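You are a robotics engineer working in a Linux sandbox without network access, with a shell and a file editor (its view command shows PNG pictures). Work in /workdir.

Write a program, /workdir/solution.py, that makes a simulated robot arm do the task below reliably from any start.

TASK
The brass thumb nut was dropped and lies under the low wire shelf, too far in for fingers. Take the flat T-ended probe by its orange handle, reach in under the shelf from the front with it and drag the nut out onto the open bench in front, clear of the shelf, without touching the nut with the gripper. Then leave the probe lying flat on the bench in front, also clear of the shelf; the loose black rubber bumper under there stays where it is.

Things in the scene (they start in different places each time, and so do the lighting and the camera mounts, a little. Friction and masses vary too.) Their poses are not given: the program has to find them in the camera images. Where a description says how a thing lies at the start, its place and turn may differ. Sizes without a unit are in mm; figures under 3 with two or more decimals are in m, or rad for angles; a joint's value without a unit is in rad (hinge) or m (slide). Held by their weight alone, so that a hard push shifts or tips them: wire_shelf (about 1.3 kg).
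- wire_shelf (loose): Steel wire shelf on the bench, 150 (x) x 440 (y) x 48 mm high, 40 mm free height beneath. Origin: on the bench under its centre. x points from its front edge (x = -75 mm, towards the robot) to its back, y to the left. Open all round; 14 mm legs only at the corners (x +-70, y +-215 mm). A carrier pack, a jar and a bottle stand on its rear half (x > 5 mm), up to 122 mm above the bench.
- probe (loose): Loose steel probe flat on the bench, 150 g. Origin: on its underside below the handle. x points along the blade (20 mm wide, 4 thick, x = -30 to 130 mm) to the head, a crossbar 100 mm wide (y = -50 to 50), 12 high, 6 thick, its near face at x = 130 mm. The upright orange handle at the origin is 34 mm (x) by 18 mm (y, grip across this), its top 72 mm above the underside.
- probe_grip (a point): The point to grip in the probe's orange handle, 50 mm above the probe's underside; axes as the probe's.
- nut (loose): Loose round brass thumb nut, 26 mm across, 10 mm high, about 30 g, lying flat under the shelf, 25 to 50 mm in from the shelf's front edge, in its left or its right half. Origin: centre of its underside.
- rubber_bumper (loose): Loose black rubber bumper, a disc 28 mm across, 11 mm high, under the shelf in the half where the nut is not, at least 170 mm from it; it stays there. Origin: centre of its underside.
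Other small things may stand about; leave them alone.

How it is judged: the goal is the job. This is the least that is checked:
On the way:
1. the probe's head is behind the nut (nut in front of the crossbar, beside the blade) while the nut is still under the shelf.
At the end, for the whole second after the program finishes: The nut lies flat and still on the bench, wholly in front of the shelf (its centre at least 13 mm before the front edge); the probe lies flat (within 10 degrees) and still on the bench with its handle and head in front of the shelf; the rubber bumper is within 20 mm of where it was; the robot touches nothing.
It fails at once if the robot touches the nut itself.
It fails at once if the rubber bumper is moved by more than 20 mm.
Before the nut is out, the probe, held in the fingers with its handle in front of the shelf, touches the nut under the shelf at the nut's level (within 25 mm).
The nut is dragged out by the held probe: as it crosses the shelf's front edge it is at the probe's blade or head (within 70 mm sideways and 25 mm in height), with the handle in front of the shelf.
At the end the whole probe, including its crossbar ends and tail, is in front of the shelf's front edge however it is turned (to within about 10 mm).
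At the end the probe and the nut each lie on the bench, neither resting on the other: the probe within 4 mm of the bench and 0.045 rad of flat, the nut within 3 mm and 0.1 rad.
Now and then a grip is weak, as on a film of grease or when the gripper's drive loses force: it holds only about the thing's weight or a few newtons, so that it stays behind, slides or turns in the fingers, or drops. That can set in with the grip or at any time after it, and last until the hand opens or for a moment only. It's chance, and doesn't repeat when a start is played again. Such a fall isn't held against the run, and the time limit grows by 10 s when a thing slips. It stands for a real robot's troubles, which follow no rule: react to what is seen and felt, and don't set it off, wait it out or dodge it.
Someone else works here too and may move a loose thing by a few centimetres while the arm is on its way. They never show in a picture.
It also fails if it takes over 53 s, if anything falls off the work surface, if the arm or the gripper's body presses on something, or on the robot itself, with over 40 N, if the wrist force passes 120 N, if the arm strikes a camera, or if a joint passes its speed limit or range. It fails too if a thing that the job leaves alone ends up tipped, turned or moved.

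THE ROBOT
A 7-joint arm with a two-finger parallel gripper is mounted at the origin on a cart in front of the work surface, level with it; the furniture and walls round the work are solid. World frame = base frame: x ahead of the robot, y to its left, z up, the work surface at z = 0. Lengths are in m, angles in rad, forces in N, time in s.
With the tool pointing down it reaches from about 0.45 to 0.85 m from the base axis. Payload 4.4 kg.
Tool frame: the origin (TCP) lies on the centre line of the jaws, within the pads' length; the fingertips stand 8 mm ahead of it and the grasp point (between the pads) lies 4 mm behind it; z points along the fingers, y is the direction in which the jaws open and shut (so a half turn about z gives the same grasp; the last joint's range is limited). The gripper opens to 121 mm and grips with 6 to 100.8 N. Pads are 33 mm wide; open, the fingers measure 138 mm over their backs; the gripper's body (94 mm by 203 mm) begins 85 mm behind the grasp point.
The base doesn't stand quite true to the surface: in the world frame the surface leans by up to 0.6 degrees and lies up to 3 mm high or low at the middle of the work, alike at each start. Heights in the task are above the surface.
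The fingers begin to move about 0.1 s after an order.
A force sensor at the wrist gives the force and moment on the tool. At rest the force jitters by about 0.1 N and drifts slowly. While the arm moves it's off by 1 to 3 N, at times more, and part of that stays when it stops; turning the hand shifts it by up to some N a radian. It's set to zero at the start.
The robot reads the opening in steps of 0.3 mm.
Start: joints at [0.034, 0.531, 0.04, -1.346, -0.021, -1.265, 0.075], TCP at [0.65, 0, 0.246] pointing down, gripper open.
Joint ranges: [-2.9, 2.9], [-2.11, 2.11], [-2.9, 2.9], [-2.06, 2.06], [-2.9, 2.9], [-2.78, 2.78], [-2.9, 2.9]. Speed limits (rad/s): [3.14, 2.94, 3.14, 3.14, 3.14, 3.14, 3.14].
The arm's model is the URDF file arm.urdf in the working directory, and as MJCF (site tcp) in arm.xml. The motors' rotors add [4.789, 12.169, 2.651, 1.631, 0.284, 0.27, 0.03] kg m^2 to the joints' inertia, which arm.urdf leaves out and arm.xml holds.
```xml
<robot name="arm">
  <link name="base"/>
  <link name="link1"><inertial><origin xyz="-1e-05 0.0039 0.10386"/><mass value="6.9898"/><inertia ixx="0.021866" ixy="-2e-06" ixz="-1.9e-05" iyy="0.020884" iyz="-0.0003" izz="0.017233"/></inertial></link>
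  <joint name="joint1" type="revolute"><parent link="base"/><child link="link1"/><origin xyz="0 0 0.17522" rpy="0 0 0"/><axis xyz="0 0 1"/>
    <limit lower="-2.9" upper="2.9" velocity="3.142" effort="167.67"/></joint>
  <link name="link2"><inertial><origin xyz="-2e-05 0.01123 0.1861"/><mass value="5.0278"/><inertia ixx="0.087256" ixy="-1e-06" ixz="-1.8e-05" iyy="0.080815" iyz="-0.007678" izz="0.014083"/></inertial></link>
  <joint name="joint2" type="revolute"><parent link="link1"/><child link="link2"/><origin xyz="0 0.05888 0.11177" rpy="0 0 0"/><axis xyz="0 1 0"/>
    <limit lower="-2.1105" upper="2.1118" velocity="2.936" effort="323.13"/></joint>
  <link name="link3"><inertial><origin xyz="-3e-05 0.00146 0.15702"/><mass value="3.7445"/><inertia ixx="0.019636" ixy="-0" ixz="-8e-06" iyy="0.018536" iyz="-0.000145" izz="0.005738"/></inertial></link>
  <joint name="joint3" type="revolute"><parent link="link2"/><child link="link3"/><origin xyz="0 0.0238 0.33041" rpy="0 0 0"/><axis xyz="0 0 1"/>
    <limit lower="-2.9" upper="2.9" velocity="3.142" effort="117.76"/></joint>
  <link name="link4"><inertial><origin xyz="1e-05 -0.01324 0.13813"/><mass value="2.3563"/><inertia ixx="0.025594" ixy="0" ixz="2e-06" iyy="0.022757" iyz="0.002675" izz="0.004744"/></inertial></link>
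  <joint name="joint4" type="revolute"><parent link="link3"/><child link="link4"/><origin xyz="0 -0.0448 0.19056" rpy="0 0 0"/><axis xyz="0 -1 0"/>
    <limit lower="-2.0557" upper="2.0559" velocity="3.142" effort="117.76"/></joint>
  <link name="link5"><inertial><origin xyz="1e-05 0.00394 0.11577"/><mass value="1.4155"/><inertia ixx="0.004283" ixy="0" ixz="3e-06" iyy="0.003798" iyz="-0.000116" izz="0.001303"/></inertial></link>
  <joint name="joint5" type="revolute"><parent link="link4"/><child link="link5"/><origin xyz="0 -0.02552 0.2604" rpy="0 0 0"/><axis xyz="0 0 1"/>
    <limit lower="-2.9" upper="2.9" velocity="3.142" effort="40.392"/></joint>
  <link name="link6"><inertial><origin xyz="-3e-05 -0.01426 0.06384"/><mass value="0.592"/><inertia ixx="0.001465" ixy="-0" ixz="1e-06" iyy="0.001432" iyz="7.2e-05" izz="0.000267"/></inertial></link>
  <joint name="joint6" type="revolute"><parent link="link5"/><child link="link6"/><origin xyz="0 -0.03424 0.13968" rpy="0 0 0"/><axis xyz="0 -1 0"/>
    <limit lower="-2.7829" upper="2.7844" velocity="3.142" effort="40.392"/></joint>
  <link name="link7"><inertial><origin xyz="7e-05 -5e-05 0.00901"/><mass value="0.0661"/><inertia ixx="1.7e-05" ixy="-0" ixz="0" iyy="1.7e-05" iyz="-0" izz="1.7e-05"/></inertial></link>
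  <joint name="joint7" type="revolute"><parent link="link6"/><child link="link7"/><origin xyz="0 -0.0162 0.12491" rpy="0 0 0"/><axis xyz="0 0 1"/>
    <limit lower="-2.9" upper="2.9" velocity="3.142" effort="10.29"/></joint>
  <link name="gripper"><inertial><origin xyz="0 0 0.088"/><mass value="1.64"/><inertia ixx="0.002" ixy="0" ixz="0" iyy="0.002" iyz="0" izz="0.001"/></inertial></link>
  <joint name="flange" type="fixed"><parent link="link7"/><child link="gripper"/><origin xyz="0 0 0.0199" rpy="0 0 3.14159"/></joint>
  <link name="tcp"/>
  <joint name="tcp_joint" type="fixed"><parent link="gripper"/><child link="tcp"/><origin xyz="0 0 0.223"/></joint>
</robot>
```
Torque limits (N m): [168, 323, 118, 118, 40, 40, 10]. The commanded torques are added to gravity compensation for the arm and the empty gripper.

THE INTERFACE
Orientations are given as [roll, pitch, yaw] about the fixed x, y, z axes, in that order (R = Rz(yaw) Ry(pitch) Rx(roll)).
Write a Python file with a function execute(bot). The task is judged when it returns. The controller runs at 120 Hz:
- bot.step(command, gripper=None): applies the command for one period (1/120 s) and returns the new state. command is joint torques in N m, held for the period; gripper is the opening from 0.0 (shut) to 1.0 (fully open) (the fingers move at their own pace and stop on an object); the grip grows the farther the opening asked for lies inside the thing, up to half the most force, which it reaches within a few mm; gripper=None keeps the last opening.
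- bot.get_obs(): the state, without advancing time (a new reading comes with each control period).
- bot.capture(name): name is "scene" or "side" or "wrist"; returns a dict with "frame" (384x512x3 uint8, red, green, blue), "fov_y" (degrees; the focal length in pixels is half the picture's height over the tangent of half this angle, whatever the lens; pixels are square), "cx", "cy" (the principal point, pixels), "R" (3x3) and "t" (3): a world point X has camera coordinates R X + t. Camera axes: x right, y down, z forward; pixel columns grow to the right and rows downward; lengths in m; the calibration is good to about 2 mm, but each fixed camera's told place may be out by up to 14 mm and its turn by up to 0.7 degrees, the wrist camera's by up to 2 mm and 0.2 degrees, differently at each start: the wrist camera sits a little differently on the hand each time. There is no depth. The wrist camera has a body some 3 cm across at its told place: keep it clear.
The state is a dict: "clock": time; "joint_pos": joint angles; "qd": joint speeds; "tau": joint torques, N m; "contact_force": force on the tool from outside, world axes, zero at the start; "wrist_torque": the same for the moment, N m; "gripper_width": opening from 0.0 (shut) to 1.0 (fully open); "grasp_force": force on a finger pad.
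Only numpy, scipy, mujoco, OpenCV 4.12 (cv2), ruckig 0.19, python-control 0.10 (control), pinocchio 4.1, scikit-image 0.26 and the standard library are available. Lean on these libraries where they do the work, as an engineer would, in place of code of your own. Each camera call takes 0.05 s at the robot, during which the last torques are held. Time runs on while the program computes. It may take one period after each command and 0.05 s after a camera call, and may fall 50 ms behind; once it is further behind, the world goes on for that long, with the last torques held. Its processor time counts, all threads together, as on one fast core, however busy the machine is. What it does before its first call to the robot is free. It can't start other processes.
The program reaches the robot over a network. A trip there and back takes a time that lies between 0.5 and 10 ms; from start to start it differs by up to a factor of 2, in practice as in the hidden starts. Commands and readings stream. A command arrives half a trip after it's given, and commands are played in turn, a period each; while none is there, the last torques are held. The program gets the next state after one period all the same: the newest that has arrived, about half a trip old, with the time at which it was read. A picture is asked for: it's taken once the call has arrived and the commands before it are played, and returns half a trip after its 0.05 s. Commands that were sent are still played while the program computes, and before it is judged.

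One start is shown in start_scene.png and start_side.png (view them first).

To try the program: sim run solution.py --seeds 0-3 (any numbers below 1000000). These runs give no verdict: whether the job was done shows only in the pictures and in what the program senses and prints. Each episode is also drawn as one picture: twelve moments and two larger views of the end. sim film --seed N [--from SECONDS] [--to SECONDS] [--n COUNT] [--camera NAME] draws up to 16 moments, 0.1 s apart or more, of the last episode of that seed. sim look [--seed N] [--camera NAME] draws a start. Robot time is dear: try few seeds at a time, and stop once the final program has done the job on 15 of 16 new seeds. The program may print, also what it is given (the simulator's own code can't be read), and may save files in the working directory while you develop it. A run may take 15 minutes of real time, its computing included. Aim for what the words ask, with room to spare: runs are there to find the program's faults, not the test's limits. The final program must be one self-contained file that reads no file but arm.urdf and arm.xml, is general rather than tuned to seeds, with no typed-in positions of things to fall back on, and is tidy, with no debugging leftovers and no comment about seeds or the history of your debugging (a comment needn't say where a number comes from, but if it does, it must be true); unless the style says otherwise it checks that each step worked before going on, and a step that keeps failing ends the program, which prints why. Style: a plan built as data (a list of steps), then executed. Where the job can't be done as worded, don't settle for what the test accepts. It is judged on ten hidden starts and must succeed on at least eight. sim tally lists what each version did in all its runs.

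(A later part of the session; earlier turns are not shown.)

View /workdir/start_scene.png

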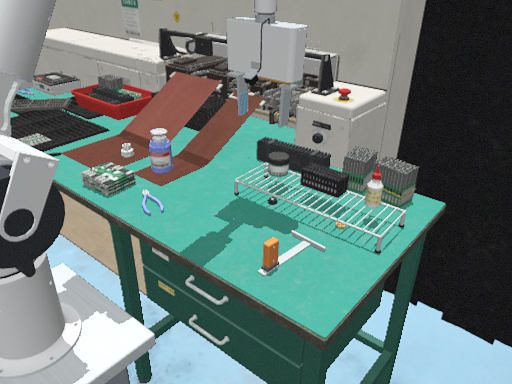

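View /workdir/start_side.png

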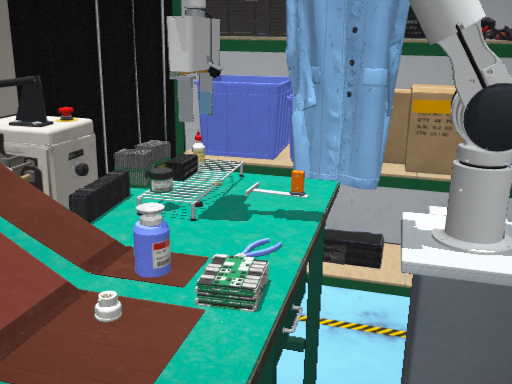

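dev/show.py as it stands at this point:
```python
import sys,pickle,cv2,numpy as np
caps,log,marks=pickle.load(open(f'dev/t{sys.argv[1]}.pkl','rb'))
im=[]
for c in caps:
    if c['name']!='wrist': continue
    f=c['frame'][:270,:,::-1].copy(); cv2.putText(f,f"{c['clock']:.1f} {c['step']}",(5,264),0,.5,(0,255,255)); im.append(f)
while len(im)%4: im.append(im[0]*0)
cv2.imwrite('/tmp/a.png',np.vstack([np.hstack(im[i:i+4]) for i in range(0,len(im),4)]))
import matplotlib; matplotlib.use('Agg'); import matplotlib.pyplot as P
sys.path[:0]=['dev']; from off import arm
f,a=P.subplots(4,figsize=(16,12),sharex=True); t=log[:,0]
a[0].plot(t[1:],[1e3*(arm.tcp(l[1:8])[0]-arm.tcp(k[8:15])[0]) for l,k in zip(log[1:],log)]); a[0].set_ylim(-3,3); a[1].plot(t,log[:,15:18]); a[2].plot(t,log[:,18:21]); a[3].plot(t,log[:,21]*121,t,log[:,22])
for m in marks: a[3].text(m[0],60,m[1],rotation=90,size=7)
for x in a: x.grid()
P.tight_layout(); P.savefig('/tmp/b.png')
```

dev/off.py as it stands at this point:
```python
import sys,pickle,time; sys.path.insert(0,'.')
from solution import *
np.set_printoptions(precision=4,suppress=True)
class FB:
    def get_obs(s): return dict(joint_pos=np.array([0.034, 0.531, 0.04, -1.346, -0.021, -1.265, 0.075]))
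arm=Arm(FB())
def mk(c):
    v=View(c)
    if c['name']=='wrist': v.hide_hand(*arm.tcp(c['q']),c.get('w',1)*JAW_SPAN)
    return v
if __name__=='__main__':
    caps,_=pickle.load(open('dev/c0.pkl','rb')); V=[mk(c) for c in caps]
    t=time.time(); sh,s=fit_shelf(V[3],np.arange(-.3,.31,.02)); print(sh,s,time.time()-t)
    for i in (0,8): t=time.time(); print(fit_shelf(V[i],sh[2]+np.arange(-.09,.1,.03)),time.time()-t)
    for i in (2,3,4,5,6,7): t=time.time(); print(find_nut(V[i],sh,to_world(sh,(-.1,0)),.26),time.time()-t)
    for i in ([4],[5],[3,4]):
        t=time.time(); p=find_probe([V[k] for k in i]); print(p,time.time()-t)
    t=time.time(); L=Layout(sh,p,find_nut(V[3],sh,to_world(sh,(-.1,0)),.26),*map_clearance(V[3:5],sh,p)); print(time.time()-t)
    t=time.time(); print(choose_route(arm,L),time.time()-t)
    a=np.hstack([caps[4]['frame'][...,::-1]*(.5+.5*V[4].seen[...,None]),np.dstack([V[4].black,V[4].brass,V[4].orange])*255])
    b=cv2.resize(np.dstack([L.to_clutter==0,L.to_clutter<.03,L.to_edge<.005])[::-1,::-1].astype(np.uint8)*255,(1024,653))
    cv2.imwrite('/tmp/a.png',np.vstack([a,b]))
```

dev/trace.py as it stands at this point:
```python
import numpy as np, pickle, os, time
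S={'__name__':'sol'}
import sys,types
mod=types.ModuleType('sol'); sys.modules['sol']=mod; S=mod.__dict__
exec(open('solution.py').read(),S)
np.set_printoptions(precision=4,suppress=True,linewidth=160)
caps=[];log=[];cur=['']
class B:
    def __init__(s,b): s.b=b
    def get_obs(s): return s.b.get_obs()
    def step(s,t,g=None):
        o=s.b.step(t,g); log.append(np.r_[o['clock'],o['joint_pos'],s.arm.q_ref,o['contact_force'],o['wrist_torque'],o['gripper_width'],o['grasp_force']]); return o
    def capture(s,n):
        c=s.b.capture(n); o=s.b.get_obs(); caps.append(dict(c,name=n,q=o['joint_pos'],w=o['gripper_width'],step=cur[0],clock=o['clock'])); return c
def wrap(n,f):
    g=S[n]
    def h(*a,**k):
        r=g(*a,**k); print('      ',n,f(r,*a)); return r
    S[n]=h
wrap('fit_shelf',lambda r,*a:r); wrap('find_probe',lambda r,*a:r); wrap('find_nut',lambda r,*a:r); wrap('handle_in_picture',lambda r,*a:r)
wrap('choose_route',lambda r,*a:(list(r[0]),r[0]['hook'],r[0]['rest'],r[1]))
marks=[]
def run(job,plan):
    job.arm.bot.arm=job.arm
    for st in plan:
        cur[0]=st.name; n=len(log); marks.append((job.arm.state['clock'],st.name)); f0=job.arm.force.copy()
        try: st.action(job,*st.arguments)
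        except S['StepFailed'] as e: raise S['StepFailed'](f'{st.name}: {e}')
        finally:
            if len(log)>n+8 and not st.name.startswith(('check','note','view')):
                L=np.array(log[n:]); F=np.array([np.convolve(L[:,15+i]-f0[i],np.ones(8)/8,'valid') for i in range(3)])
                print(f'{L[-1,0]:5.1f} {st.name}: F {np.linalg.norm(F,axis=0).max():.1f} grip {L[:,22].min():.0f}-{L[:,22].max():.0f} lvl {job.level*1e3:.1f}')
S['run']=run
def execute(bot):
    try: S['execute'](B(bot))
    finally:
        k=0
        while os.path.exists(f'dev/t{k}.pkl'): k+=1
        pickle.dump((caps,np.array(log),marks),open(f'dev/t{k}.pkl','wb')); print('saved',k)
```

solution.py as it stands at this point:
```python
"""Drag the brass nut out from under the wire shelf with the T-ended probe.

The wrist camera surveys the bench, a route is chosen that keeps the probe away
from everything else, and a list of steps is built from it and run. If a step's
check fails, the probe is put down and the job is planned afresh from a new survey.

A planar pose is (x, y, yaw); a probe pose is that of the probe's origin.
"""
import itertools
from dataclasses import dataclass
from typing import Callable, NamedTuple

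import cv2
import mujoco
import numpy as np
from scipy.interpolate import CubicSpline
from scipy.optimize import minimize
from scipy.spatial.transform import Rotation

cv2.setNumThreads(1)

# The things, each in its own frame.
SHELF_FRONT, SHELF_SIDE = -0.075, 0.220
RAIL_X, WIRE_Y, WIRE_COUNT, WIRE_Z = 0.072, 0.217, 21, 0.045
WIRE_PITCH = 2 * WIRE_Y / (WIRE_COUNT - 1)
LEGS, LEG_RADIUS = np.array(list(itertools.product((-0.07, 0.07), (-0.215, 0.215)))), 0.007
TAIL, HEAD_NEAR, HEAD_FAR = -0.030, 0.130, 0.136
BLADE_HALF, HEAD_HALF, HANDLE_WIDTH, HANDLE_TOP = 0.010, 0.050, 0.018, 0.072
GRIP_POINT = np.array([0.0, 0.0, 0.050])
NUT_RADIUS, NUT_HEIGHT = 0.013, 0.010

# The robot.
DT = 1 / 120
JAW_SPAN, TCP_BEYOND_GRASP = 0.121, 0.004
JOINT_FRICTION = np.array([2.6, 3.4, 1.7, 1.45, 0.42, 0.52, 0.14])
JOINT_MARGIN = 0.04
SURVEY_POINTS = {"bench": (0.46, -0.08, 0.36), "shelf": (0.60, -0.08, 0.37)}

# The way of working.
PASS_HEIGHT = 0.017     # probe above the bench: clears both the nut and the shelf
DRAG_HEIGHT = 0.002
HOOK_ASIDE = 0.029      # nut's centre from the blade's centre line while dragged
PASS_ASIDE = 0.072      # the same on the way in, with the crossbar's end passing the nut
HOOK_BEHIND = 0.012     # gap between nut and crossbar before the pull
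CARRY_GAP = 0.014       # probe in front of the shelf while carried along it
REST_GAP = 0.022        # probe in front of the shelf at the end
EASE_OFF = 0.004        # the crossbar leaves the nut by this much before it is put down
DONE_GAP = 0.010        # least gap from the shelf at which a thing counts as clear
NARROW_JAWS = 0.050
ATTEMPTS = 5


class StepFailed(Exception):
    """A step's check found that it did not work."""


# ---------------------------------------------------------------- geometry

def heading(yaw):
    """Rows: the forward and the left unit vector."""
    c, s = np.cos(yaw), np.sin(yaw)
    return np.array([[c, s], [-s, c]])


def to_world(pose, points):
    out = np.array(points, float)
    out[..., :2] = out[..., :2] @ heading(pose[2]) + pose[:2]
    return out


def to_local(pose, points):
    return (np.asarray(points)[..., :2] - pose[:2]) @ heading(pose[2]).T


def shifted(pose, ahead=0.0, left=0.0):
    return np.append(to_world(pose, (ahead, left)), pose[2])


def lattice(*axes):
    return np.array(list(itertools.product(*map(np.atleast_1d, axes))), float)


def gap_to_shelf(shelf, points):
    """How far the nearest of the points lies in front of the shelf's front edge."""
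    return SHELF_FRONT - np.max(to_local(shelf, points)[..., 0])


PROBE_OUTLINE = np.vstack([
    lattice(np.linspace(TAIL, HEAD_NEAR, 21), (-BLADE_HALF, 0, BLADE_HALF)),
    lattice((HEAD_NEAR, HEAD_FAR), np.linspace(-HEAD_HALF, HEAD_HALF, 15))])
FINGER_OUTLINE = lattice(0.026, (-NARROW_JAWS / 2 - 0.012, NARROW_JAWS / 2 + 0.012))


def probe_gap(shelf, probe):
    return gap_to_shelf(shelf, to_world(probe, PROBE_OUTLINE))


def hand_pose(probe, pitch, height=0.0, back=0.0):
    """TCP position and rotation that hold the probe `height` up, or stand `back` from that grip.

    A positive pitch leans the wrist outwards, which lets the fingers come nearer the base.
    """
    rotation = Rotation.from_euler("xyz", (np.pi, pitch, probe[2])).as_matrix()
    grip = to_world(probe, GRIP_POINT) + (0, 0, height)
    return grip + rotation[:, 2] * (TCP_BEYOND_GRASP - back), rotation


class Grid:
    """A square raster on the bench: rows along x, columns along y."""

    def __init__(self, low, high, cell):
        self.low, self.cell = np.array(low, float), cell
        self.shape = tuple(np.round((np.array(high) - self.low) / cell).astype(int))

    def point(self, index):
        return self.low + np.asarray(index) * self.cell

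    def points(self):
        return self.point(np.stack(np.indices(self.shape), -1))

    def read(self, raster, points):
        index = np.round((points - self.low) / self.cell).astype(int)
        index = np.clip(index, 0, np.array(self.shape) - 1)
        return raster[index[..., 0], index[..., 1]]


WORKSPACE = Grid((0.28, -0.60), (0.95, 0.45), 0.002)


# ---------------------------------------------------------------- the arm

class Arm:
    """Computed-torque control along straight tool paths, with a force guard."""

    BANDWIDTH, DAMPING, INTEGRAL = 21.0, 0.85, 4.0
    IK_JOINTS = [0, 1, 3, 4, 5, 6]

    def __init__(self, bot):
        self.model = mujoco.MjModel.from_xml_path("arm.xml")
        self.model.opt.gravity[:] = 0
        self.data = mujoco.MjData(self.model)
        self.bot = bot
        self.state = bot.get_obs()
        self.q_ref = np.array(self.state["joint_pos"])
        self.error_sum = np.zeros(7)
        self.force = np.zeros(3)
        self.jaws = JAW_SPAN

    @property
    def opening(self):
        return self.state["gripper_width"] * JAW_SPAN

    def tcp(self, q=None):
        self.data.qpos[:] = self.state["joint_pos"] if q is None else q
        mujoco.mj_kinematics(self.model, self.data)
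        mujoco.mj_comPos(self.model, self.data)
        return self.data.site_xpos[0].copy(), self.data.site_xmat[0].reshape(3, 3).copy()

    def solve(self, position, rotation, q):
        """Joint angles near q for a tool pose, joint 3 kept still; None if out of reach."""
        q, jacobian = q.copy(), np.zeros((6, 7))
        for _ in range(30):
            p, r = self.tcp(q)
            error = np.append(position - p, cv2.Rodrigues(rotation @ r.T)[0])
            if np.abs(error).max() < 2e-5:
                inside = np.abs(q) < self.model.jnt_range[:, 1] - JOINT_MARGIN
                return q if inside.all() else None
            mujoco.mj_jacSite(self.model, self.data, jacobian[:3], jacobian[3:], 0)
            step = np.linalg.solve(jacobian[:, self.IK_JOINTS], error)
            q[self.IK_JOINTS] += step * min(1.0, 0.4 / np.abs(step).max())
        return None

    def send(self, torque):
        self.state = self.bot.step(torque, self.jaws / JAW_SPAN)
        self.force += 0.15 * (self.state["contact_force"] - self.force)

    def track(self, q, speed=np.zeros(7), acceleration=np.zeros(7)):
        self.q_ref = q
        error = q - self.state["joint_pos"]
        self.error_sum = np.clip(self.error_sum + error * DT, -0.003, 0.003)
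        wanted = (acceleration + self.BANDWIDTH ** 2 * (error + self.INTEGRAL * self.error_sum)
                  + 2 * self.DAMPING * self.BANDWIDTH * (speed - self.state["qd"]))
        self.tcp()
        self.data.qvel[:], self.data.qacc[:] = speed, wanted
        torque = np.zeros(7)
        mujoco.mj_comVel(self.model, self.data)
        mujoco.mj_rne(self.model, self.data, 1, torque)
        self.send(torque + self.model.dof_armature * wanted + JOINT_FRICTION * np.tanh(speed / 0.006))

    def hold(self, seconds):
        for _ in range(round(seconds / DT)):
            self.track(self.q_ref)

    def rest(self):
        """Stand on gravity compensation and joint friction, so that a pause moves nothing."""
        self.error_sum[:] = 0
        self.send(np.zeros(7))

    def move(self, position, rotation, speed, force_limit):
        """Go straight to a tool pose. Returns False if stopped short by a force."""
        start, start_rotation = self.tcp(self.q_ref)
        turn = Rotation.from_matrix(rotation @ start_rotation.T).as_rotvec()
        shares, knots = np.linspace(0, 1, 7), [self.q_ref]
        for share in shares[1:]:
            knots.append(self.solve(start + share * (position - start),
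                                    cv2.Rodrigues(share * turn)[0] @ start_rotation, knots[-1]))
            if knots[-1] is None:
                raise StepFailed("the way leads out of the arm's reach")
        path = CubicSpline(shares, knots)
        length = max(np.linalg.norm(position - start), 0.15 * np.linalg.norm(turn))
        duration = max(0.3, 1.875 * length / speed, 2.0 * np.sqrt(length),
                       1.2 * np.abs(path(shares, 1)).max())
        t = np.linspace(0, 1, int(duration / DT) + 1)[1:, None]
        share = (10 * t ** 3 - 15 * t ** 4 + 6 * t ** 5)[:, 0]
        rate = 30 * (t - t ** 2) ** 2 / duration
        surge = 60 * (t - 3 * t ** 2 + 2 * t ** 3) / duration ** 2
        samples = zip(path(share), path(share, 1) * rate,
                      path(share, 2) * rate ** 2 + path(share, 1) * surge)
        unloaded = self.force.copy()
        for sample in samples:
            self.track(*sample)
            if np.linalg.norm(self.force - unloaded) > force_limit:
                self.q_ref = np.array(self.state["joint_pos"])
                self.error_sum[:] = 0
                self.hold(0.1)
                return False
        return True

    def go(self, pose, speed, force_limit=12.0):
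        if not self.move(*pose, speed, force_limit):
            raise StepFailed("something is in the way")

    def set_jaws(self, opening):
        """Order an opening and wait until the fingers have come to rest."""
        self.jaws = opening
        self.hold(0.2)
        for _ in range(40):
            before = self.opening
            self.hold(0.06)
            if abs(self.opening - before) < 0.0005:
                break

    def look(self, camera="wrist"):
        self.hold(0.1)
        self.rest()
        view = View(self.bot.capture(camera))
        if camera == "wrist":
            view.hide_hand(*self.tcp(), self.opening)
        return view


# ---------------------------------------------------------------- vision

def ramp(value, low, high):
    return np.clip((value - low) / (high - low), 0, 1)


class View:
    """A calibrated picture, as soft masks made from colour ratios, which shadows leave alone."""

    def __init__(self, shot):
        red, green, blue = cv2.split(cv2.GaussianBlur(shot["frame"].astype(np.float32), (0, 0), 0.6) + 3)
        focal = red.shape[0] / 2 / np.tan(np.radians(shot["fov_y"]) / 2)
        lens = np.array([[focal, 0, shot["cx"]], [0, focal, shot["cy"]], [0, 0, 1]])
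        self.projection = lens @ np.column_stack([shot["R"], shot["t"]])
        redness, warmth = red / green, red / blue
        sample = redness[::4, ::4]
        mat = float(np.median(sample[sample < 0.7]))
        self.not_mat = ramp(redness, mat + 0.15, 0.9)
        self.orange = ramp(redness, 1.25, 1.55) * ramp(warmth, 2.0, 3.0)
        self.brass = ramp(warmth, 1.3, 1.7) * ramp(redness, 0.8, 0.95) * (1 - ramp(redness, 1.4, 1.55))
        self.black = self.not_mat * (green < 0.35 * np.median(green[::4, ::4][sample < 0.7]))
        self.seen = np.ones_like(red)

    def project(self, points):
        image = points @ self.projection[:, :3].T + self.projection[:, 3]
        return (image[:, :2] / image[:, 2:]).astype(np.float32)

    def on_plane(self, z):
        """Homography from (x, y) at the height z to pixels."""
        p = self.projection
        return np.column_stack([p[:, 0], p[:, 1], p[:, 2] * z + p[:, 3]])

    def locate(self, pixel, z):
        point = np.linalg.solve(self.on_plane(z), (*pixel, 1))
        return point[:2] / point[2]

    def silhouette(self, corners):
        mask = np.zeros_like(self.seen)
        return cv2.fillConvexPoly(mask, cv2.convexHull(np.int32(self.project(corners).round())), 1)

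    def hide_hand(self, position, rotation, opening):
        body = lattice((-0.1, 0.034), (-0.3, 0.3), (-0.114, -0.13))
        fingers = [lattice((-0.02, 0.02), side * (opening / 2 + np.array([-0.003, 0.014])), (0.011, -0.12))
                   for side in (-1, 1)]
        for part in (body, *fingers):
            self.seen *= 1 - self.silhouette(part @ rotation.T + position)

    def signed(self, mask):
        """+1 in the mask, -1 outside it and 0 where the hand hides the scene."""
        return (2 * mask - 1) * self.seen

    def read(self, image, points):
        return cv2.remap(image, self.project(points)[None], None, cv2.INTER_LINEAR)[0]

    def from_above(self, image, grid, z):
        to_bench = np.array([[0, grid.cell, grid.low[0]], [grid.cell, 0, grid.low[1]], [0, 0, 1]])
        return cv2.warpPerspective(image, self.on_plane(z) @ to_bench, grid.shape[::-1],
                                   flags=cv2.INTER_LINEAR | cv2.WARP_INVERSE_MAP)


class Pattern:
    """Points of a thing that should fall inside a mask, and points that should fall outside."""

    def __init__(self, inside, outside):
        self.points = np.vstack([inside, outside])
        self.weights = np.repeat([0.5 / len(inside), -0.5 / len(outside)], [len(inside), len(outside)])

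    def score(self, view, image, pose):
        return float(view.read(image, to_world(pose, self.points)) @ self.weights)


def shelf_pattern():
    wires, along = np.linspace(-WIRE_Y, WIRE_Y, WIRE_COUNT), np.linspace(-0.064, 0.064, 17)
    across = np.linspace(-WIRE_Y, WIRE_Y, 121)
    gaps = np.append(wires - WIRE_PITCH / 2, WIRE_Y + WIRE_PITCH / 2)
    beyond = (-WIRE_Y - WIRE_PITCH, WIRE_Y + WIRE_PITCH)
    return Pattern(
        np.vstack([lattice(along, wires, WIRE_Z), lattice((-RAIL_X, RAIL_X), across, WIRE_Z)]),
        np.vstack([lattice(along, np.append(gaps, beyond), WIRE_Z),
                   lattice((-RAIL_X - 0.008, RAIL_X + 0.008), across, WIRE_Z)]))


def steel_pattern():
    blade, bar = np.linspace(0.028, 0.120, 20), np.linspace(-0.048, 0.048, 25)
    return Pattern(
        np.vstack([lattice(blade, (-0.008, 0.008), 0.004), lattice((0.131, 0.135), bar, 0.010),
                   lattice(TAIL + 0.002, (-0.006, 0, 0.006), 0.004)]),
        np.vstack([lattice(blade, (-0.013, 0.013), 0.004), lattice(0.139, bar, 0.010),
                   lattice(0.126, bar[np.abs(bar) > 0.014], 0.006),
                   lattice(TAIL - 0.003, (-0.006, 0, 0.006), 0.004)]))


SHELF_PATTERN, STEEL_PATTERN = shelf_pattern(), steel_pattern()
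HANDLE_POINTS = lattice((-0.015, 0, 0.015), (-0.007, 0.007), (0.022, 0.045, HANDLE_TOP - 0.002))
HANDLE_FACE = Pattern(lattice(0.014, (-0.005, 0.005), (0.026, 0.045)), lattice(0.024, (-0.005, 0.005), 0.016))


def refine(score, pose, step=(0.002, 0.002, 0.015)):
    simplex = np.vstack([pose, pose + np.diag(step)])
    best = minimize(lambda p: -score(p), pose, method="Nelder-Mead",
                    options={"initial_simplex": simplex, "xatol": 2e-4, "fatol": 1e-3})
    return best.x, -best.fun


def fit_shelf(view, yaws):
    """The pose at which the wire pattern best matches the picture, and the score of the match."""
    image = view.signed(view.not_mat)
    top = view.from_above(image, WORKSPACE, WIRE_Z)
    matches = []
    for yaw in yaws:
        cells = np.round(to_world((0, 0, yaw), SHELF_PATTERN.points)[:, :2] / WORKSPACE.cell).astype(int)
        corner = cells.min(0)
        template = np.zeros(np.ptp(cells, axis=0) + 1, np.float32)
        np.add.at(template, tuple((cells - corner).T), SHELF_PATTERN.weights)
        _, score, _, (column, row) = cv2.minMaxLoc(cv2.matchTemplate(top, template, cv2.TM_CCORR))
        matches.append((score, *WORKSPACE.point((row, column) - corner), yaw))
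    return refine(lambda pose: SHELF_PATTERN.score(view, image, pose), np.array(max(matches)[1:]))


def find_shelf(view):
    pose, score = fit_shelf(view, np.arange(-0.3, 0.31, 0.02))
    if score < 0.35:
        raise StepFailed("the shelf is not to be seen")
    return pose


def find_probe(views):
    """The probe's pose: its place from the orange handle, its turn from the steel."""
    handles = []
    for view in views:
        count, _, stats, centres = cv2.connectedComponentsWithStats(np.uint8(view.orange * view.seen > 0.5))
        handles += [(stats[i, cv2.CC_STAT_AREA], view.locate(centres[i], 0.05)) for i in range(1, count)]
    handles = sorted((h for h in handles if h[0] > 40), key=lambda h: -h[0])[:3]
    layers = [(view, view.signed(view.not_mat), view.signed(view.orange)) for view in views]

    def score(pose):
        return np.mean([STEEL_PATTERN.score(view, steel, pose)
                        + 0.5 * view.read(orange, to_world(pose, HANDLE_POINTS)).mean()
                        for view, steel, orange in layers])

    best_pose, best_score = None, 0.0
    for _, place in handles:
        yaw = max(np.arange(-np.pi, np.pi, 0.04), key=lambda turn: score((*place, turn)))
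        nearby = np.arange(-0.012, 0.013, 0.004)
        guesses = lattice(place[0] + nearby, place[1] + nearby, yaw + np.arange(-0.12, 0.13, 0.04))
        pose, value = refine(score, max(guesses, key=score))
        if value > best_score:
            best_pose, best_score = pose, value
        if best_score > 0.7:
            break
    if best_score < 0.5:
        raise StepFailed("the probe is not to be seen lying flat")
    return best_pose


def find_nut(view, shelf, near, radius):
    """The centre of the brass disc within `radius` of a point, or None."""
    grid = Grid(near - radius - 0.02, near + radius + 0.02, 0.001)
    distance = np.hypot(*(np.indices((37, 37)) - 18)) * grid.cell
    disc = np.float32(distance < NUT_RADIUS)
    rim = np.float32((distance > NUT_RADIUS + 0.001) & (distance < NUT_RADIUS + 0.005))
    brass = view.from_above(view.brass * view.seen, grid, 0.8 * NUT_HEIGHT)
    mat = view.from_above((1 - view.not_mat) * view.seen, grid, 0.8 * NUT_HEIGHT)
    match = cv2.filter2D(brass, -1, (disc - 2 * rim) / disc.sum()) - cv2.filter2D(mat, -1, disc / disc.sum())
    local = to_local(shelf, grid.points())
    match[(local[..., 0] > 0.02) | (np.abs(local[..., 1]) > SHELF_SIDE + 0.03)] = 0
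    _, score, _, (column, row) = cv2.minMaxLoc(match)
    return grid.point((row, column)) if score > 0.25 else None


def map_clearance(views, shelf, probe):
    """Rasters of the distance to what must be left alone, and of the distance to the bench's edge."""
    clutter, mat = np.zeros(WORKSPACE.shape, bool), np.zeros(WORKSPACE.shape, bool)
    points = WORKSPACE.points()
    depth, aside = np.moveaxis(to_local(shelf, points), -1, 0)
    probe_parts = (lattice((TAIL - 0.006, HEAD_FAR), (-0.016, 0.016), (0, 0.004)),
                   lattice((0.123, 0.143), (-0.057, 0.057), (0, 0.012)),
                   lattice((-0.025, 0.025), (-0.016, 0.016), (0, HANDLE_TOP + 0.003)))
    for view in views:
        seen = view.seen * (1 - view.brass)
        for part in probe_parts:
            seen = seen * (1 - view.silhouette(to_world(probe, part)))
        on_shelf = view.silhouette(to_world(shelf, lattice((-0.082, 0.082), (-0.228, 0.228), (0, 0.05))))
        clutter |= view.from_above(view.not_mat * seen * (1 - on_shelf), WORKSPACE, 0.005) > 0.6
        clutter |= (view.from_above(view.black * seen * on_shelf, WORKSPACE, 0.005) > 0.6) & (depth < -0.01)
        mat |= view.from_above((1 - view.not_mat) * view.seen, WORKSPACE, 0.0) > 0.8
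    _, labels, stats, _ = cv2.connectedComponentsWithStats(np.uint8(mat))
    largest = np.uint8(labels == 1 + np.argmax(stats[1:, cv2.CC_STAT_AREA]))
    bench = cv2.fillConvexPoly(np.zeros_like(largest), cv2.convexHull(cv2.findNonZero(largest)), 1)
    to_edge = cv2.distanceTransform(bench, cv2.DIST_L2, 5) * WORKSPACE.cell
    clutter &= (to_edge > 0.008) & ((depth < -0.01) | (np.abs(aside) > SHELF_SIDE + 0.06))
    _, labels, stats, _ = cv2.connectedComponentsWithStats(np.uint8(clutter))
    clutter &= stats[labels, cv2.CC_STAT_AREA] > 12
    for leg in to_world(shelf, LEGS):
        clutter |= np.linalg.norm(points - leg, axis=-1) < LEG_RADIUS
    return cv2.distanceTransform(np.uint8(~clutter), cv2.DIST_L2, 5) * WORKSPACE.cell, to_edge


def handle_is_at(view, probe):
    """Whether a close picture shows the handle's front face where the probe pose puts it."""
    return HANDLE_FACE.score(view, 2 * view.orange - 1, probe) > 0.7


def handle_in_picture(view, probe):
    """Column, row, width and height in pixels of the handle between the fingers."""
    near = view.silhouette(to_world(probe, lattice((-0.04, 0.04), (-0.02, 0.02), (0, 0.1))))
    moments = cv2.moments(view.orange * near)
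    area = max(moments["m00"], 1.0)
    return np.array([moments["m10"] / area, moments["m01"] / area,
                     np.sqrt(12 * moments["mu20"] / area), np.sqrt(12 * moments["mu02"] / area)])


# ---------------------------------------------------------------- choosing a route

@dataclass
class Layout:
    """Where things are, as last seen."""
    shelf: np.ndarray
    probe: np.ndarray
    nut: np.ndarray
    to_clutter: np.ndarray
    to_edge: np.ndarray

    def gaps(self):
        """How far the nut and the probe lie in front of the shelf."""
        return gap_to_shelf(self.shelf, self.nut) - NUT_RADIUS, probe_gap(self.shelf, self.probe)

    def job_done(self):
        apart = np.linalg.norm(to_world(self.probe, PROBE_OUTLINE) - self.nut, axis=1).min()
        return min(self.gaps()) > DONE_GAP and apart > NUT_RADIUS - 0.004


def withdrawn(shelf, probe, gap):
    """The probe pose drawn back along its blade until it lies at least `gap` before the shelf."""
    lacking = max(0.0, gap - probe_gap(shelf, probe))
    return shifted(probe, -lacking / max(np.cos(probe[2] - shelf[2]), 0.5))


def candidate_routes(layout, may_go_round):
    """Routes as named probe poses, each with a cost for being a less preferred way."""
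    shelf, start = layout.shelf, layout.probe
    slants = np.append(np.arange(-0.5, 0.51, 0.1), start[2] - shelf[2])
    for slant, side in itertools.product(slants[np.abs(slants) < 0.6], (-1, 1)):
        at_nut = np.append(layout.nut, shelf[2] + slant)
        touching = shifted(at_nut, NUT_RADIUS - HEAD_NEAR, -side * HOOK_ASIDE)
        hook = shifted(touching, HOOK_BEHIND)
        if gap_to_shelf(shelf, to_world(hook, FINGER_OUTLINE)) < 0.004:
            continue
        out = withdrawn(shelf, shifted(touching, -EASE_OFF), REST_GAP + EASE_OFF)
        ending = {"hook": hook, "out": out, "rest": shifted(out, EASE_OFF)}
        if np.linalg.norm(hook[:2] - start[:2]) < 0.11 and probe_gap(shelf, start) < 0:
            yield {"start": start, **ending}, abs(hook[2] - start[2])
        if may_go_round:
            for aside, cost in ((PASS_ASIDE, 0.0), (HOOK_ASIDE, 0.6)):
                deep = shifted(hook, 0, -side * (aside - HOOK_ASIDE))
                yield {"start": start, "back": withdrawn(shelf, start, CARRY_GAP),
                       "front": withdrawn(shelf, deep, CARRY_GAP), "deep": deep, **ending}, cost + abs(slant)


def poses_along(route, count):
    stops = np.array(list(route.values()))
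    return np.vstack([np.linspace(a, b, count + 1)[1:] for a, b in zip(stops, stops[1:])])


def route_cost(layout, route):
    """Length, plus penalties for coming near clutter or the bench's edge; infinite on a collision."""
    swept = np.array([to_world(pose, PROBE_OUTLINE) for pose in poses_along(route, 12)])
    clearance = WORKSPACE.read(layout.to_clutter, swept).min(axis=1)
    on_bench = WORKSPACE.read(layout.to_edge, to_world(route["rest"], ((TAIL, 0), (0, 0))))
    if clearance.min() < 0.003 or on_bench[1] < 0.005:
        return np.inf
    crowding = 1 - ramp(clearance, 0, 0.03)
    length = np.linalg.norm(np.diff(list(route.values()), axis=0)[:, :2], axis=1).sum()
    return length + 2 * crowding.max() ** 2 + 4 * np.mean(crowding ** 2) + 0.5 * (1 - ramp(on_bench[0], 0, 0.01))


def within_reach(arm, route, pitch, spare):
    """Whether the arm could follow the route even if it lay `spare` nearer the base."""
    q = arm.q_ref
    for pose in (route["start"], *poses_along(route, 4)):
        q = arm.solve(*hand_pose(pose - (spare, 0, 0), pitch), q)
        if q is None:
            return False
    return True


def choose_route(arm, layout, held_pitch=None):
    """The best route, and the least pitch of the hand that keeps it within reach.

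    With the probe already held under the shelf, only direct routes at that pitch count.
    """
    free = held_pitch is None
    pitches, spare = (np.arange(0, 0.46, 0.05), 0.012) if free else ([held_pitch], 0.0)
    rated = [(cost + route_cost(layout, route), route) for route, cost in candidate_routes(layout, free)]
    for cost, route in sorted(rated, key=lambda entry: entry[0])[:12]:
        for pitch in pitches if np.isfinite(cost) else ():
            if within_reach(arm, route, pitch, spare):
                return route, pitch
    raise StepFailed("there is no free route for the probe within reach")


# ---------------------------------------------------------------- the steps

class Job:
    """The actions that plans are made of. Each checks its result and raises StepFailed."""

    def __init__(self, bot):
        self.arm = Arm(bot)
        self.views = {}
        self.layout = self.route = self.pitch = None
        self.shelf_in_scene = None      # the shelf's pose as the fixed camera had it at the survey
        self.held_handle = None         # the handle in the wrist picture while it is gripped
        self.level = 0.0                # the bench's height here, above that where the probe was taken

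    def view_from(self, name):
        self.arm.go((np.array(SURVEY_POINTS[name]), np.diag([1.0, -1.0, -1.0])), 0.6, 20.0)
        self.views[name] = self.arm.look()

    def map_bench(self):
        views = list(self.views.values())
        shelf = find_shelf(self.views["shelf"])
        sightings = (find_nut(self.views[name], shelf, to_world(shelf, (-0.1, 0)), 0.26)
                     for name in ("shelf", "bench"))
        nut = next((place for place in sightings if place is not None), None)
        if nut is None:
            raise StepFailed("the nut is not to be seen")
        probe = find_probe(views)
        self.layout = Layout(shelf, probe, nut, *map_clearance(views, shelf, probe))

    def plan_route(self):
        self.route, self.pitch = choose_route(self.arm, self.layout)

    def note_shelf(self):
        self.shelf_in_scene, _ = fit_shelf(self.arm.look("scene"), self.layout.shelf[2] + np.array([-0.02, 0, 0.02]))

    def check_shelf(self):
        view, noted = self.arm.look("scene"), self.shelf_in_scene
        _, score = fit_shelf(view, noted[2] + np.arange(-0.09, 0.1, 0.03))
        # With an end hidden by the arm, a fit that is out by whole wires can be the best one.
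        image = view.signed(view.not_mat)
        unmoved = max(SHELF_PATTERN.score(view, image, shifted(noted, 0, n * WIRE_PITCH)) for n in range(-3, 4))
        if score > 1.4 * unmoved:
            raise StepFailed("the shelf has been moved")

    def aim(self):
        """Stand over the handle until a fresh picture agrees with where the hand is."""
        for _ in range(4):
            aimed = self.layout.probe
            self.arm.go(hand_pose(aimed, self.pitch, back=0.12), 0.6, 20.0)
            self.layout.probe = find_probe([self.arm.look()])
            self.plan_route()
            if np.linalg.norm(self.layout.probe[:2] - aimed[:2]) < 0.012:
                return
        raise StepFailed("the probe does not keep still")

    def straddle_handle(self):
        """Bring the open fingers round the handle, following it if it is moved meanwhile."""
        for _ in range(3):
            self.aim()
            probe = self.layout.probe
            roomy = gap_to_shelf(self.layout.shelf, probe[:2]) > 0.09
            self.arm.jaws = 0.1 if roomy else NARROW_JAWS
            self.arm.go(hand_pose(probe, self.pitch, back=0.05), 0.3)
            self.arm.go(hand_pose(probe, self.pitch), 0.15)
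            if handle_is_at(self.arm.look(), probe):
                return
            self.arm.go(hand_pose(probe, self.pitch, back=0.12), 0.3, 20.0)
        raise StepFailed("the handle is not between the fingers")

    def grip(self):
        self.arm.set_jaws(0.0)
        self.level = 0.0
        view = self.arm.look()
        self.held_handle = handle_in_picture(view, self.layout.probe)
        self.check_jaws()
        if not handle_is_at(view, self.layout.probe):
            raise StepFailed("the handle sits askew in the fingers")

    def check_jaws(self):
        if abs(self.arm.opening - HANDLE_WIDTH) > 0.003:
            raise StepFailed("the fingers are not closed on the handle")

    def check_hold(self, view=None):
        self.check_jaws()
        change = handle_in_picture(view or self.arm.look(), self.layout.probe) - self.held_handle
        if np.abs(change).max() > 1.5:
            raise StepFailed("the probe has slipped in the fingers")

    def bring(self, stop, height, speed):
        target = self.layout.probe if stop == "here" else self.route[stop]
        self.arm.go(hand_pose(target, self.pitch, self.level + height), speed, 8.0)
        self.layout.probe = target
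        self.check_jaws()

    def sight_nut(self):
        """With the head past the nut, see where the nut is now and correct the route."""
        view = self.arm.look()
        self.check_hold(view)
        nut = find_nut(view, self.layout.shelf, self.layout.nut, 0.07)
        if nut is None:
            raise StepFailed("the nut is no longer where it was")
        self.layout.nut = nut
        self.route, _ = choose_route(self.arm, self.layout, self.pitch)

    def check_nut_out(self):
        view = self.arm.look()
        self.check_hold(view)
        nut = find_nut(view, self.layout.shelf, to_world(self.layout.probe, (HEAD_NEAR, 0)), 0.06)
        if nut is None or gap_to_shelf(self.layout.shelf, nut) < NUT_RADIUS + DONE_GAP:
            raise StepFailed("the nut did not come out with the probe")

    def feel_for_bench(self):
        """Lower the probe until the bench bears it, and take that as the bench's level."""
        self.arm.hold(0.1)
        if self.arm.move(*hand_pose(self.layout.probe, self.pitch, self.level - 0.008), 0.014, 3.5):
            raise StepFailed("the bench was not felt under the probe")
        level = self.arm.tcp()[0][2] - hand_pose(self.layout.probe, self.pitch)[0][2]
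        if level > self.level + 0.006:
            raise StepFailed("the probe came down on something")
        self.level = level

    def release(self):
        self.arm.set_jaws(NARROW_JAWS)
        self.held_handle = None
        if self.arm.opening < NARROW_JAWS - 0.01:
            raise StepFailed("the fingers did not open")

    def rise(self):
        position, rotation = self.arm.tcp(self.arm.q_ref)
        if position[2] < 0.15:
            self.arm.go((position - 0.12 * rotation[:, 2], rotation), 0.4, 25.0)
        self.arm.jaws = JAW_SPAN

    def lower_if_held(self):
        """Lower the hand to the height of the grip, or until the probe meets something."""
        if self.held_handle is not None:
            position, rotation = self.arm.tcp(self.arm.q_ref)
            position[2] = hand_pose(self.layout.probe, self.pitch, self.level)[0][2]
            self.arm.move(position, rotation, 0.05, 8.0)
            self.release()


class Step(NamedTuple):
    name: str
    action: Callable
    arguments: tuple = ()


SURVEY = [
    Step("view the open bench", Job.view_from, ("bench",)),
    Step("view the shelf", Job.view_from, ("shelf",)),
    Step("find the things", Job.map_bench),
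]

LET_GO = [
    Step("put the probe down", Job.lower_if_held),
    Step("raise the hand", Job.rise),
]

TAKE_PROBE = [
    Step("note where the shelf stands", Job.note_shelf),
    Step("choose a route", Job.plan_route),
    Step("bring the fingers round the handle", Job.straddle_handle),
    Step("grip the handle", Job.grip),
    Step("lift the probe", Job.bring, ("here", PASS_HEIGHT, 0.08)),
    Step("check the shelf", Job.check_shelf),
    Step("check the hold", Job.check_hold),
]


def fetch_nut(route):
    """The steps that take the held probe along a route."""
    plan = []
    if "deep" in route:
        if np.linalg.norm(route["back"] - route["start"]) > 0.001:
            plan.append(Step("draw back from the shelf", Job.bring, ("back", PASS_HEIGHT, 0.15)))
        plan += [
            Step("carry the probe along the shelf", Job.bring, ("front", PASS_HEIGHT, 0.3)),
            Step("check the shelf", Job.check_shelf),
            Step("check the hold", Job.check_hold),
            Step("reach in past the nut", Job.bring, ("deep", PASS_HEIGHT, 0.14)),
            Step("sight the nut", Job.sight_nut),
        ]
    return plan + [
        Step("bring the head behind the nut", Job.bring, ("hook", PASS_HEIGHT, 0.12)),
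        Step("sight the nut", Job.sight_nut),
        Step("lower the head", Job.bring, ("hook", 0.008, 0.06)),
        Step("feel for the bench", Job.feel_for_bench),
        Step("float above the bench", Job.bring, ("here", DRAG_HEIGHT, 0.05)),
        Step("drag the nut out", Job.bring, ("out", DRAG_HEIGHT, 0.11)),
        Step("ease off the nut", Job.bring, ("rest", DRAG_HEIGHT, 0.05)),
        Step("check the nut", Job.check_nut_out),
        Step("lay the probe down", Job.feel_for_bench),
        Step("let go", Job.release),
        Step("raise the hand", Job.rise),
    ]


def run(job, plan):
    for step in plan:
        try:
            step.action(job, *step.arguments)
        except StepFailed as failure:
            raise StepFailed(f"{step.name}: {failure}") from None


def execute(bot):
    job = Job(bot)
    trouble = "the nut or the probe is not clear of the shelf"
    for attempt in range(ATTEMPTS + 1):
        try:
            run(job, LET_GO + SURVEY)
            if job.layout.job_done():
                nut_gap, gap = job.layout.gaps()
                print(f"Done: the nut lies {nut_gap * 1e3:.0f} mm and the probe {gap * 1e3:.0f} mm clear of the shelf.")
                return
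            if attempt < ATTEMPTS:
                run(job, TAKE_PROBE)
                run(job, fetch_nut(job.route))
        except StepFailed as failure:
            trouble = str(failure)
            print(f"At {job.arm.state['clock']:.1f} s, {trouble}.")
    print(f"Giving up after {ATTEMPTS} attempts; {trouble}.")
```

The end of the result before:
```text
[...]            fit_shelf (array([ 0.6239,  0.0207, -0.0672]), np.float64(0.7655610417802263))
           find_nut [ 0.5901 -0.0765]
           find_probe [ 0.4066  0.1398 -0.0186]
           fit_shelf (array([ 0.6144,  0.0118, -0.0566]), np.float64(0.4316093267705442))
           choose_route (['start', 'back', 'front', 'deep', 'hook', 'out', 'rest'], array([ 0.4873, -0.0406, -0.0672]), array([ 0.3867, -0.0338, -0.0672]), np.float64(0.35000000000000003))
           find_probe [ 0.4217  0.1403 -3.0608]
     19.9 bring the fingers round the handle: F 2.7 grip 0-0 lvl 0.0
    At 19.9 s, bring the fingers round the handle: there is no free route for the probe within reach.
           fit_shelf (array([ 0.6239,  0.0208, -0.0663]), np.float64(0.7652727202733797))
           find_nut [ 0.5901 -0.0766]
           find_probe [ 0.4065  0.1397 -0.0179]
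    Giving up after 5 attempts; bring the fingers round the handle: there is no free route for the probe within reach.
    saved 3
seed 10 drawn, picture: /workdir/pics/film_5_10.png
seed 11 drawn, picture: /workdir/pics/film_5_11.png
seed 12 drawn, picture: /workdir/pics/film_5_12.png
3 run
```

```bash
cd /workdir && python dev/show.py 2; cp /tmp/a.png /tmp/c.png; python dev/show.py 3; python -c "
import cv2,numpy as np
a=cv2.imread('/tmp/a.png')[:270];c=cv2.imread('/tmp/c.png');cv2.imwrite('/tmp/a.png',np.vstack([a,c]))"
```

View /tmp/a.png

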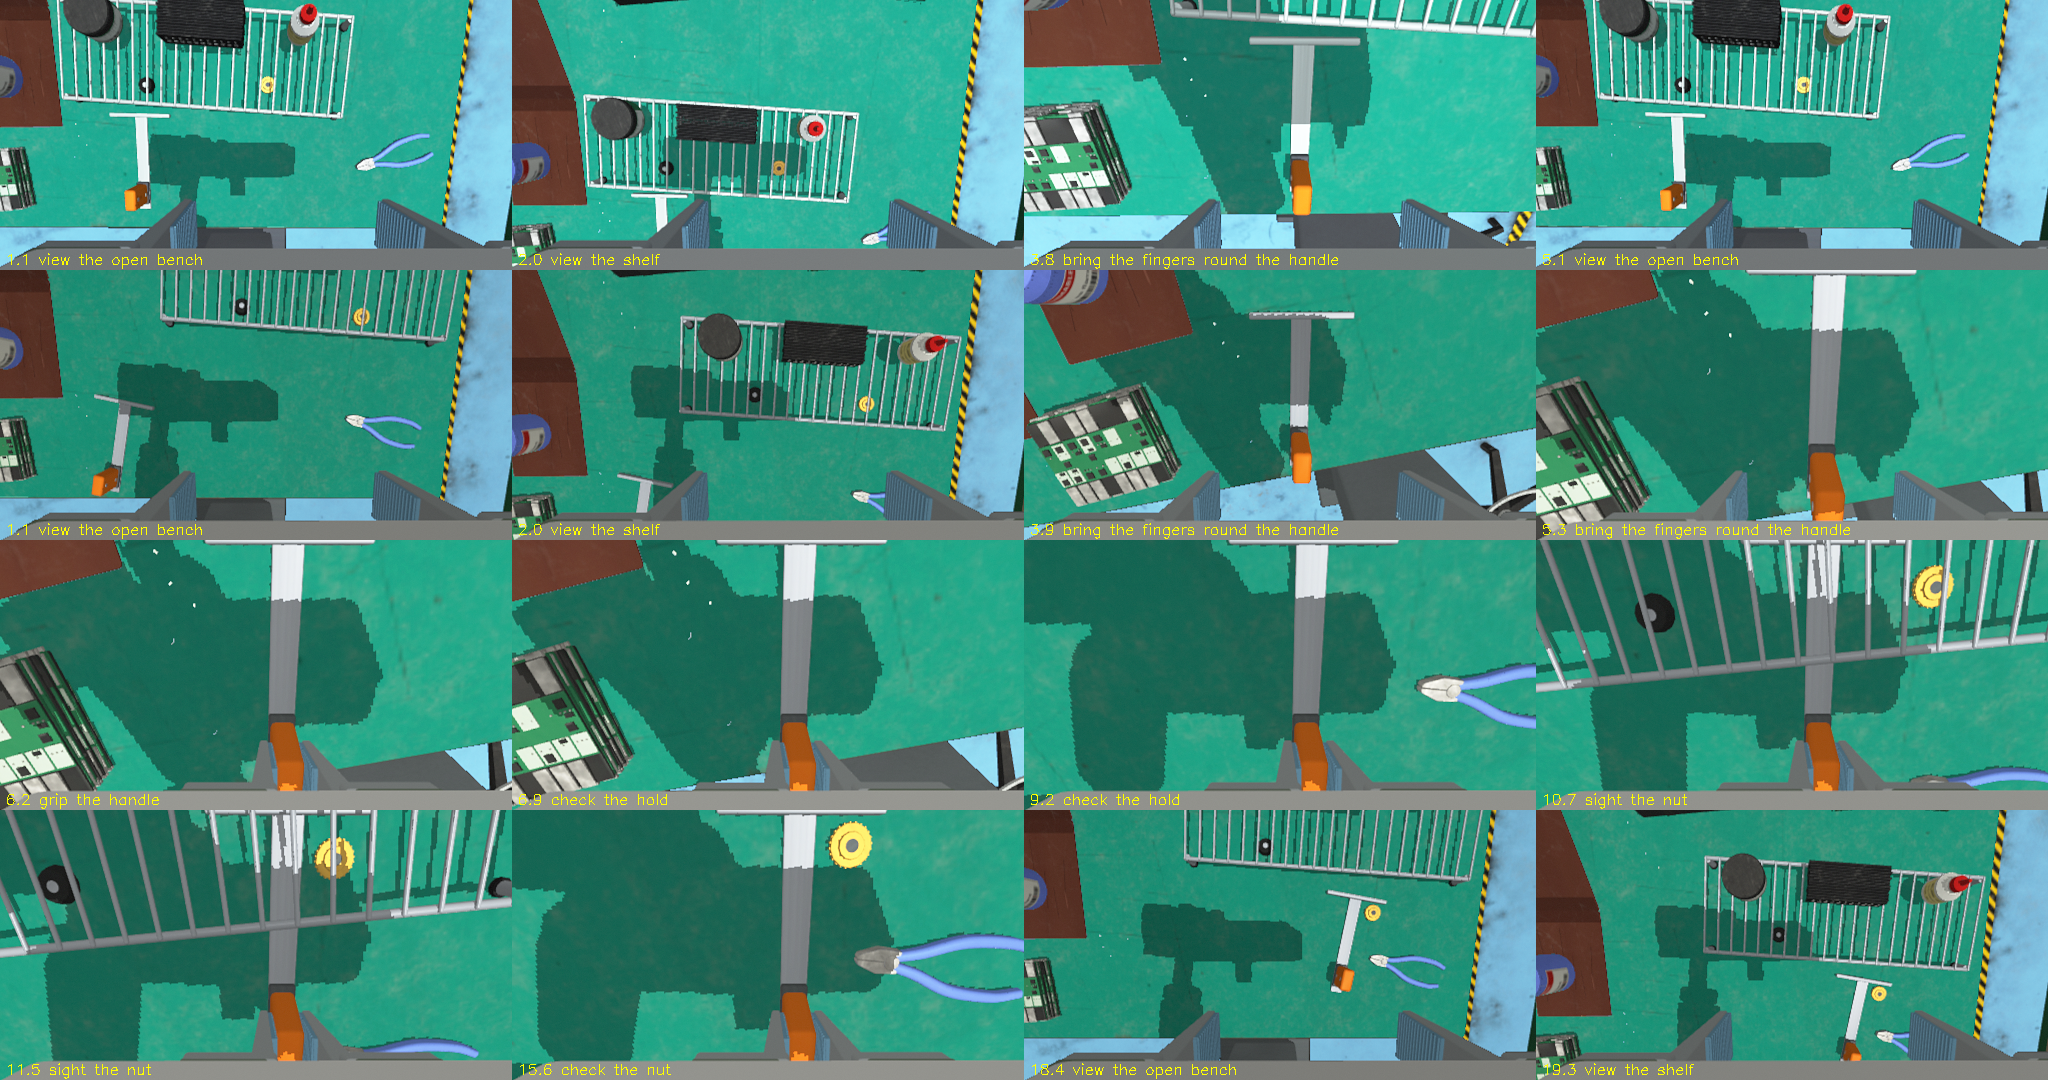

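```bash
cd /workdir && python - <<'E'
exec(open('dev/ed.py').read())
a=s.index('def find_probe(views):'); b=s.index('def find_nut(')
s=s[:a]+'''def find_probe(view):
    """The probe's pose, searched at every turn round each of the larger orange patches."""
    steel, orange = view.signed(view.not_mat), view.signed(view.orange)

    def score(poses):
        return STEEL_PATTERN.score(view, steel, poses) + HANDLE_PATTERN.score(view, orange, poses)

    _, _, stats, centres = cv2.connectedComponentsWithStats(np.uint8(orange > 0))
    nearby = lattice(*[np.arange(-0.016, 0.017, 0.004)] * 2, np.arange(-np.pi, np.pi, 0.05))
    for patch in 1 + np.argsort(-stats[1:, cv2.CC_STAT_AREA])[:3]:
        guesses = nearby + (*view.locate(centres[patch], 0.045), 0)
        pose, _ = refine(score, guesses[np.argmax(score(guesses))])
        if STEEL_PATTERN.score(view, steel, pose) > 0.25 and HANDLE_PATTERN.score(view, orange, pose) > 0.5:
            return pose
    raise StepFailed("the probe is not to be seen lying flat")


'''+s[b:]
rep('''    def score(self, view, image, pose):
        return float(view.read(image, to_world(pose, self.points)) @ self.weights)
''','''    def score(self, view, image, poses):
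        """The match, up to 1, with a signed mask, at one pose or at each of many."""
        x, y, yaw = np.atleast_2d(np.float32(poses)).T[..., None]
        px, py, pz = np.float32(self.points.T)
        c, s = np.cos(yaw), np.sin(yaw)
        scores = view.read(image, x + c * px - s * py, y + s * px + c * py, pz) @ self.weights
        return scores.reshape(np.shape(poses)[:-1])
''')
rep('''    def read(self, image, points):
        return cv2.remap(image, self.project(points)[None], None, cv2.INTER_LINEAR)[0]
''','''    def read(self, image, x, y, z):
        u, v, w = (a * x + b * y + (c * z + d) for a, b, c, d in np.float32(self.projection))
        return cv2.remap(image, u / w, v / w, cv2.INTER_LINEAR)
''')
rep('''HANDLE_POINTS = lattice((-0.015, 0, 0.015), (-0.007, 0.007), (0.022, 0.045, HANDLE_TOP - 0.002))
''','''HANDLE_PATTERN = Pattern(lattice((-0.015, 0, 0.015), (-0.007, 0.007), (0.022, 0.045, HANDLE_TOP - 0.002)),
                         lattice((0.05, 0.07), 0, 0.004))
''')
rep('return best.x, -best.fun','return best.x, -float(best.fun)')
rep('probe = find_probe(views)','probe = find_probe(self.views["bench"])')
rep('''        views = list(self.views.values())
''','')
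rep('*map_clearance(views, shelf, probe)','*map_clearance(self.views.values(), shelf, probe)')
rep('find_probe([self.arm.look()])','find_probe(self.arm.look())')
a=s.index('        view, noted = self.arm.look("scene")'); b=s.index('            raise StepFailed("the shelf has been moved")')
s=s[:a]+'''        """Check the front edge only: with an end hidden by the arm, the fit can be out by whole wires."""
        noted = self.shelf_in_scene
        pose, score = fit_shelf(self.arm.look("scene"), noted[2] + np.arange(-0.09, 0.1, 0.03))
        if score > 0.25 and (abs(to_local(noted, pose)[0]) > 0.007 or abs(pose[2] - noted[2]) > 0.03):
'''+s[b:]
rep('''            roomy = gap_to_shelf(self.layout.shelf, probe[:2]) > 0.09
            self.arm.jaws = 0.1 if roomy else NARROW_JAWS
''','''            fingers = to_world(probe, lattice((-0.02, 0.02), (-WIDE_JAWS / 2, WIDE_JAWS / 2)))
            roomy = (gap_to_shelf(self.layout.shelf, fingers) > 0.04
                     and WORKSPACE.read(self.layout.to_clutter, fingers).min() > 0.025)
            self.arm.jaws = WIDE_JAWS if roomy else NARROW_JAWS
''')
rep('NARROW_JAWS = 0.050','NARROW_JAWS, WIDE_JAWS = 0.050, 0.100')
rep('''    def bring(self, stop, height, speed):
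        target = self.layout.probe if stop == "here" else self.route[stop]
        self.arm.go(hand_pose(target, self.pitch, self.level + height), speed, 8.0)
        self.layout.probe = target
''','''    def lift(self, height):
        self.arm.go(hand_pose(self.layout.probe, self.pitch, self.level + height), 0.08, 20.0)
        self.check_jaws()

    def bring(self, stop, height, speed):
        self.arm.go(hand_pose(self.route[stop], self.pitch, self.level + height), speed, 7.0)
        self.layout.probe = self.route[stop]
''')
rep('Job.bring, ("here", PASS_HEIGHT, 0.08)','Job.lift, (PASS_HEIGHT,)')
rep('Job.bring, ("here", DRAG_HEIGHT, 0.05)','Job.lift, (DRAG_HEIGHT,)')
save()
E
cat > dev/probes.py <<'E'
import sys,glob; sys.path.insert(0,'dev')
from off import *
for k in sys.argv[1:]:
    caps,_,_=pickle.load(open(f'dev/t{k}.pkl','rb'))
    for i,c in enumerate(caps):
        if c['name']=='wrist' and (c['step']=='view the open bench' or (c['step'].startswith('bring the f') and arm.tcp(c['q'])[0][2]>.1)):
            v=mk(c); t=time.time(); p=find_probe(v); t=time.time()-t
            print(k,c['step'][:12],p,round(t,2),STEEL_PATTERN.score(v,v.signed(v.not_mat),p).round(2),HANDLE_PATTERN.score(v,v.signed(v.orange),p).round(2))
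E
python dev/probes.py 0 1 2 3
```

```text
0 view the ope [ 0.4766  0.0601 -0.1121] 0.11 0.97 0.75
0 bring the fi [ 0.4781  0.0602 -0.1118] 0.08 0.96 0.91
0 view the ope [ 0.4676  0.0009 -0.0635] 0.07 0.93 0.75
1 view the ope [0.4186 0.0871 0.1042] 0.07 0.94 0.82
1 bring the fi [0.4198 0.0891 0.1022] 0.07 0.94 0.93
1 view the ope [ 0.4157  0.1307 -0.0913] 0.07 0.95 0.76
2 view the ope [ 0.3817  0.1935 -0.2124] 0.07 0.97 0.75
2 bring the fi [ 0.3827  0.1942 -0.2057] 0.07 0.96 0.89
2 view the ope [ 0.4548 -0.1615 -0.1651] 0.07 0.94 0.77
3 view the ope [ 0.4067  0.1393 -0.0166] 0.07 0.95 0.72
3 bring the fi [ 0.4083  0.1397 -0.0233] 0.07 0.96 0.93
3 view the ope [ 0.4063  0.1389 -0.0103] 0.07 0.95 0.72
3 bring the fi [ 0.4086  0.1399 -0.0222] 0.07 0.96 0.93
3 view the ope [ 0.4066  0.1387 -0.0089] 0.07 0.95 0.73
3 bring the fi [ 0.4086  0.1397 -0.0221] 0.07 0.96 0.92
3 view the ope [ 0.4064  0.1395 -0.0139] 0.07 0.95 0.72
3 bring the fi [ 0.4085  0.1398 -0.023 ] 0.07 0.96 0.93
3 view the ope [ 0.4064  0.1394 -0.0147] 0.07 0.95 0.71
3 bring the fi [ 0.4086  0.1398 -0.0202] 0.07 0.96 0.94
3 view the ope [ 0.4064  0.1387 -0.008 ] 0.07 0.94 0.72
```

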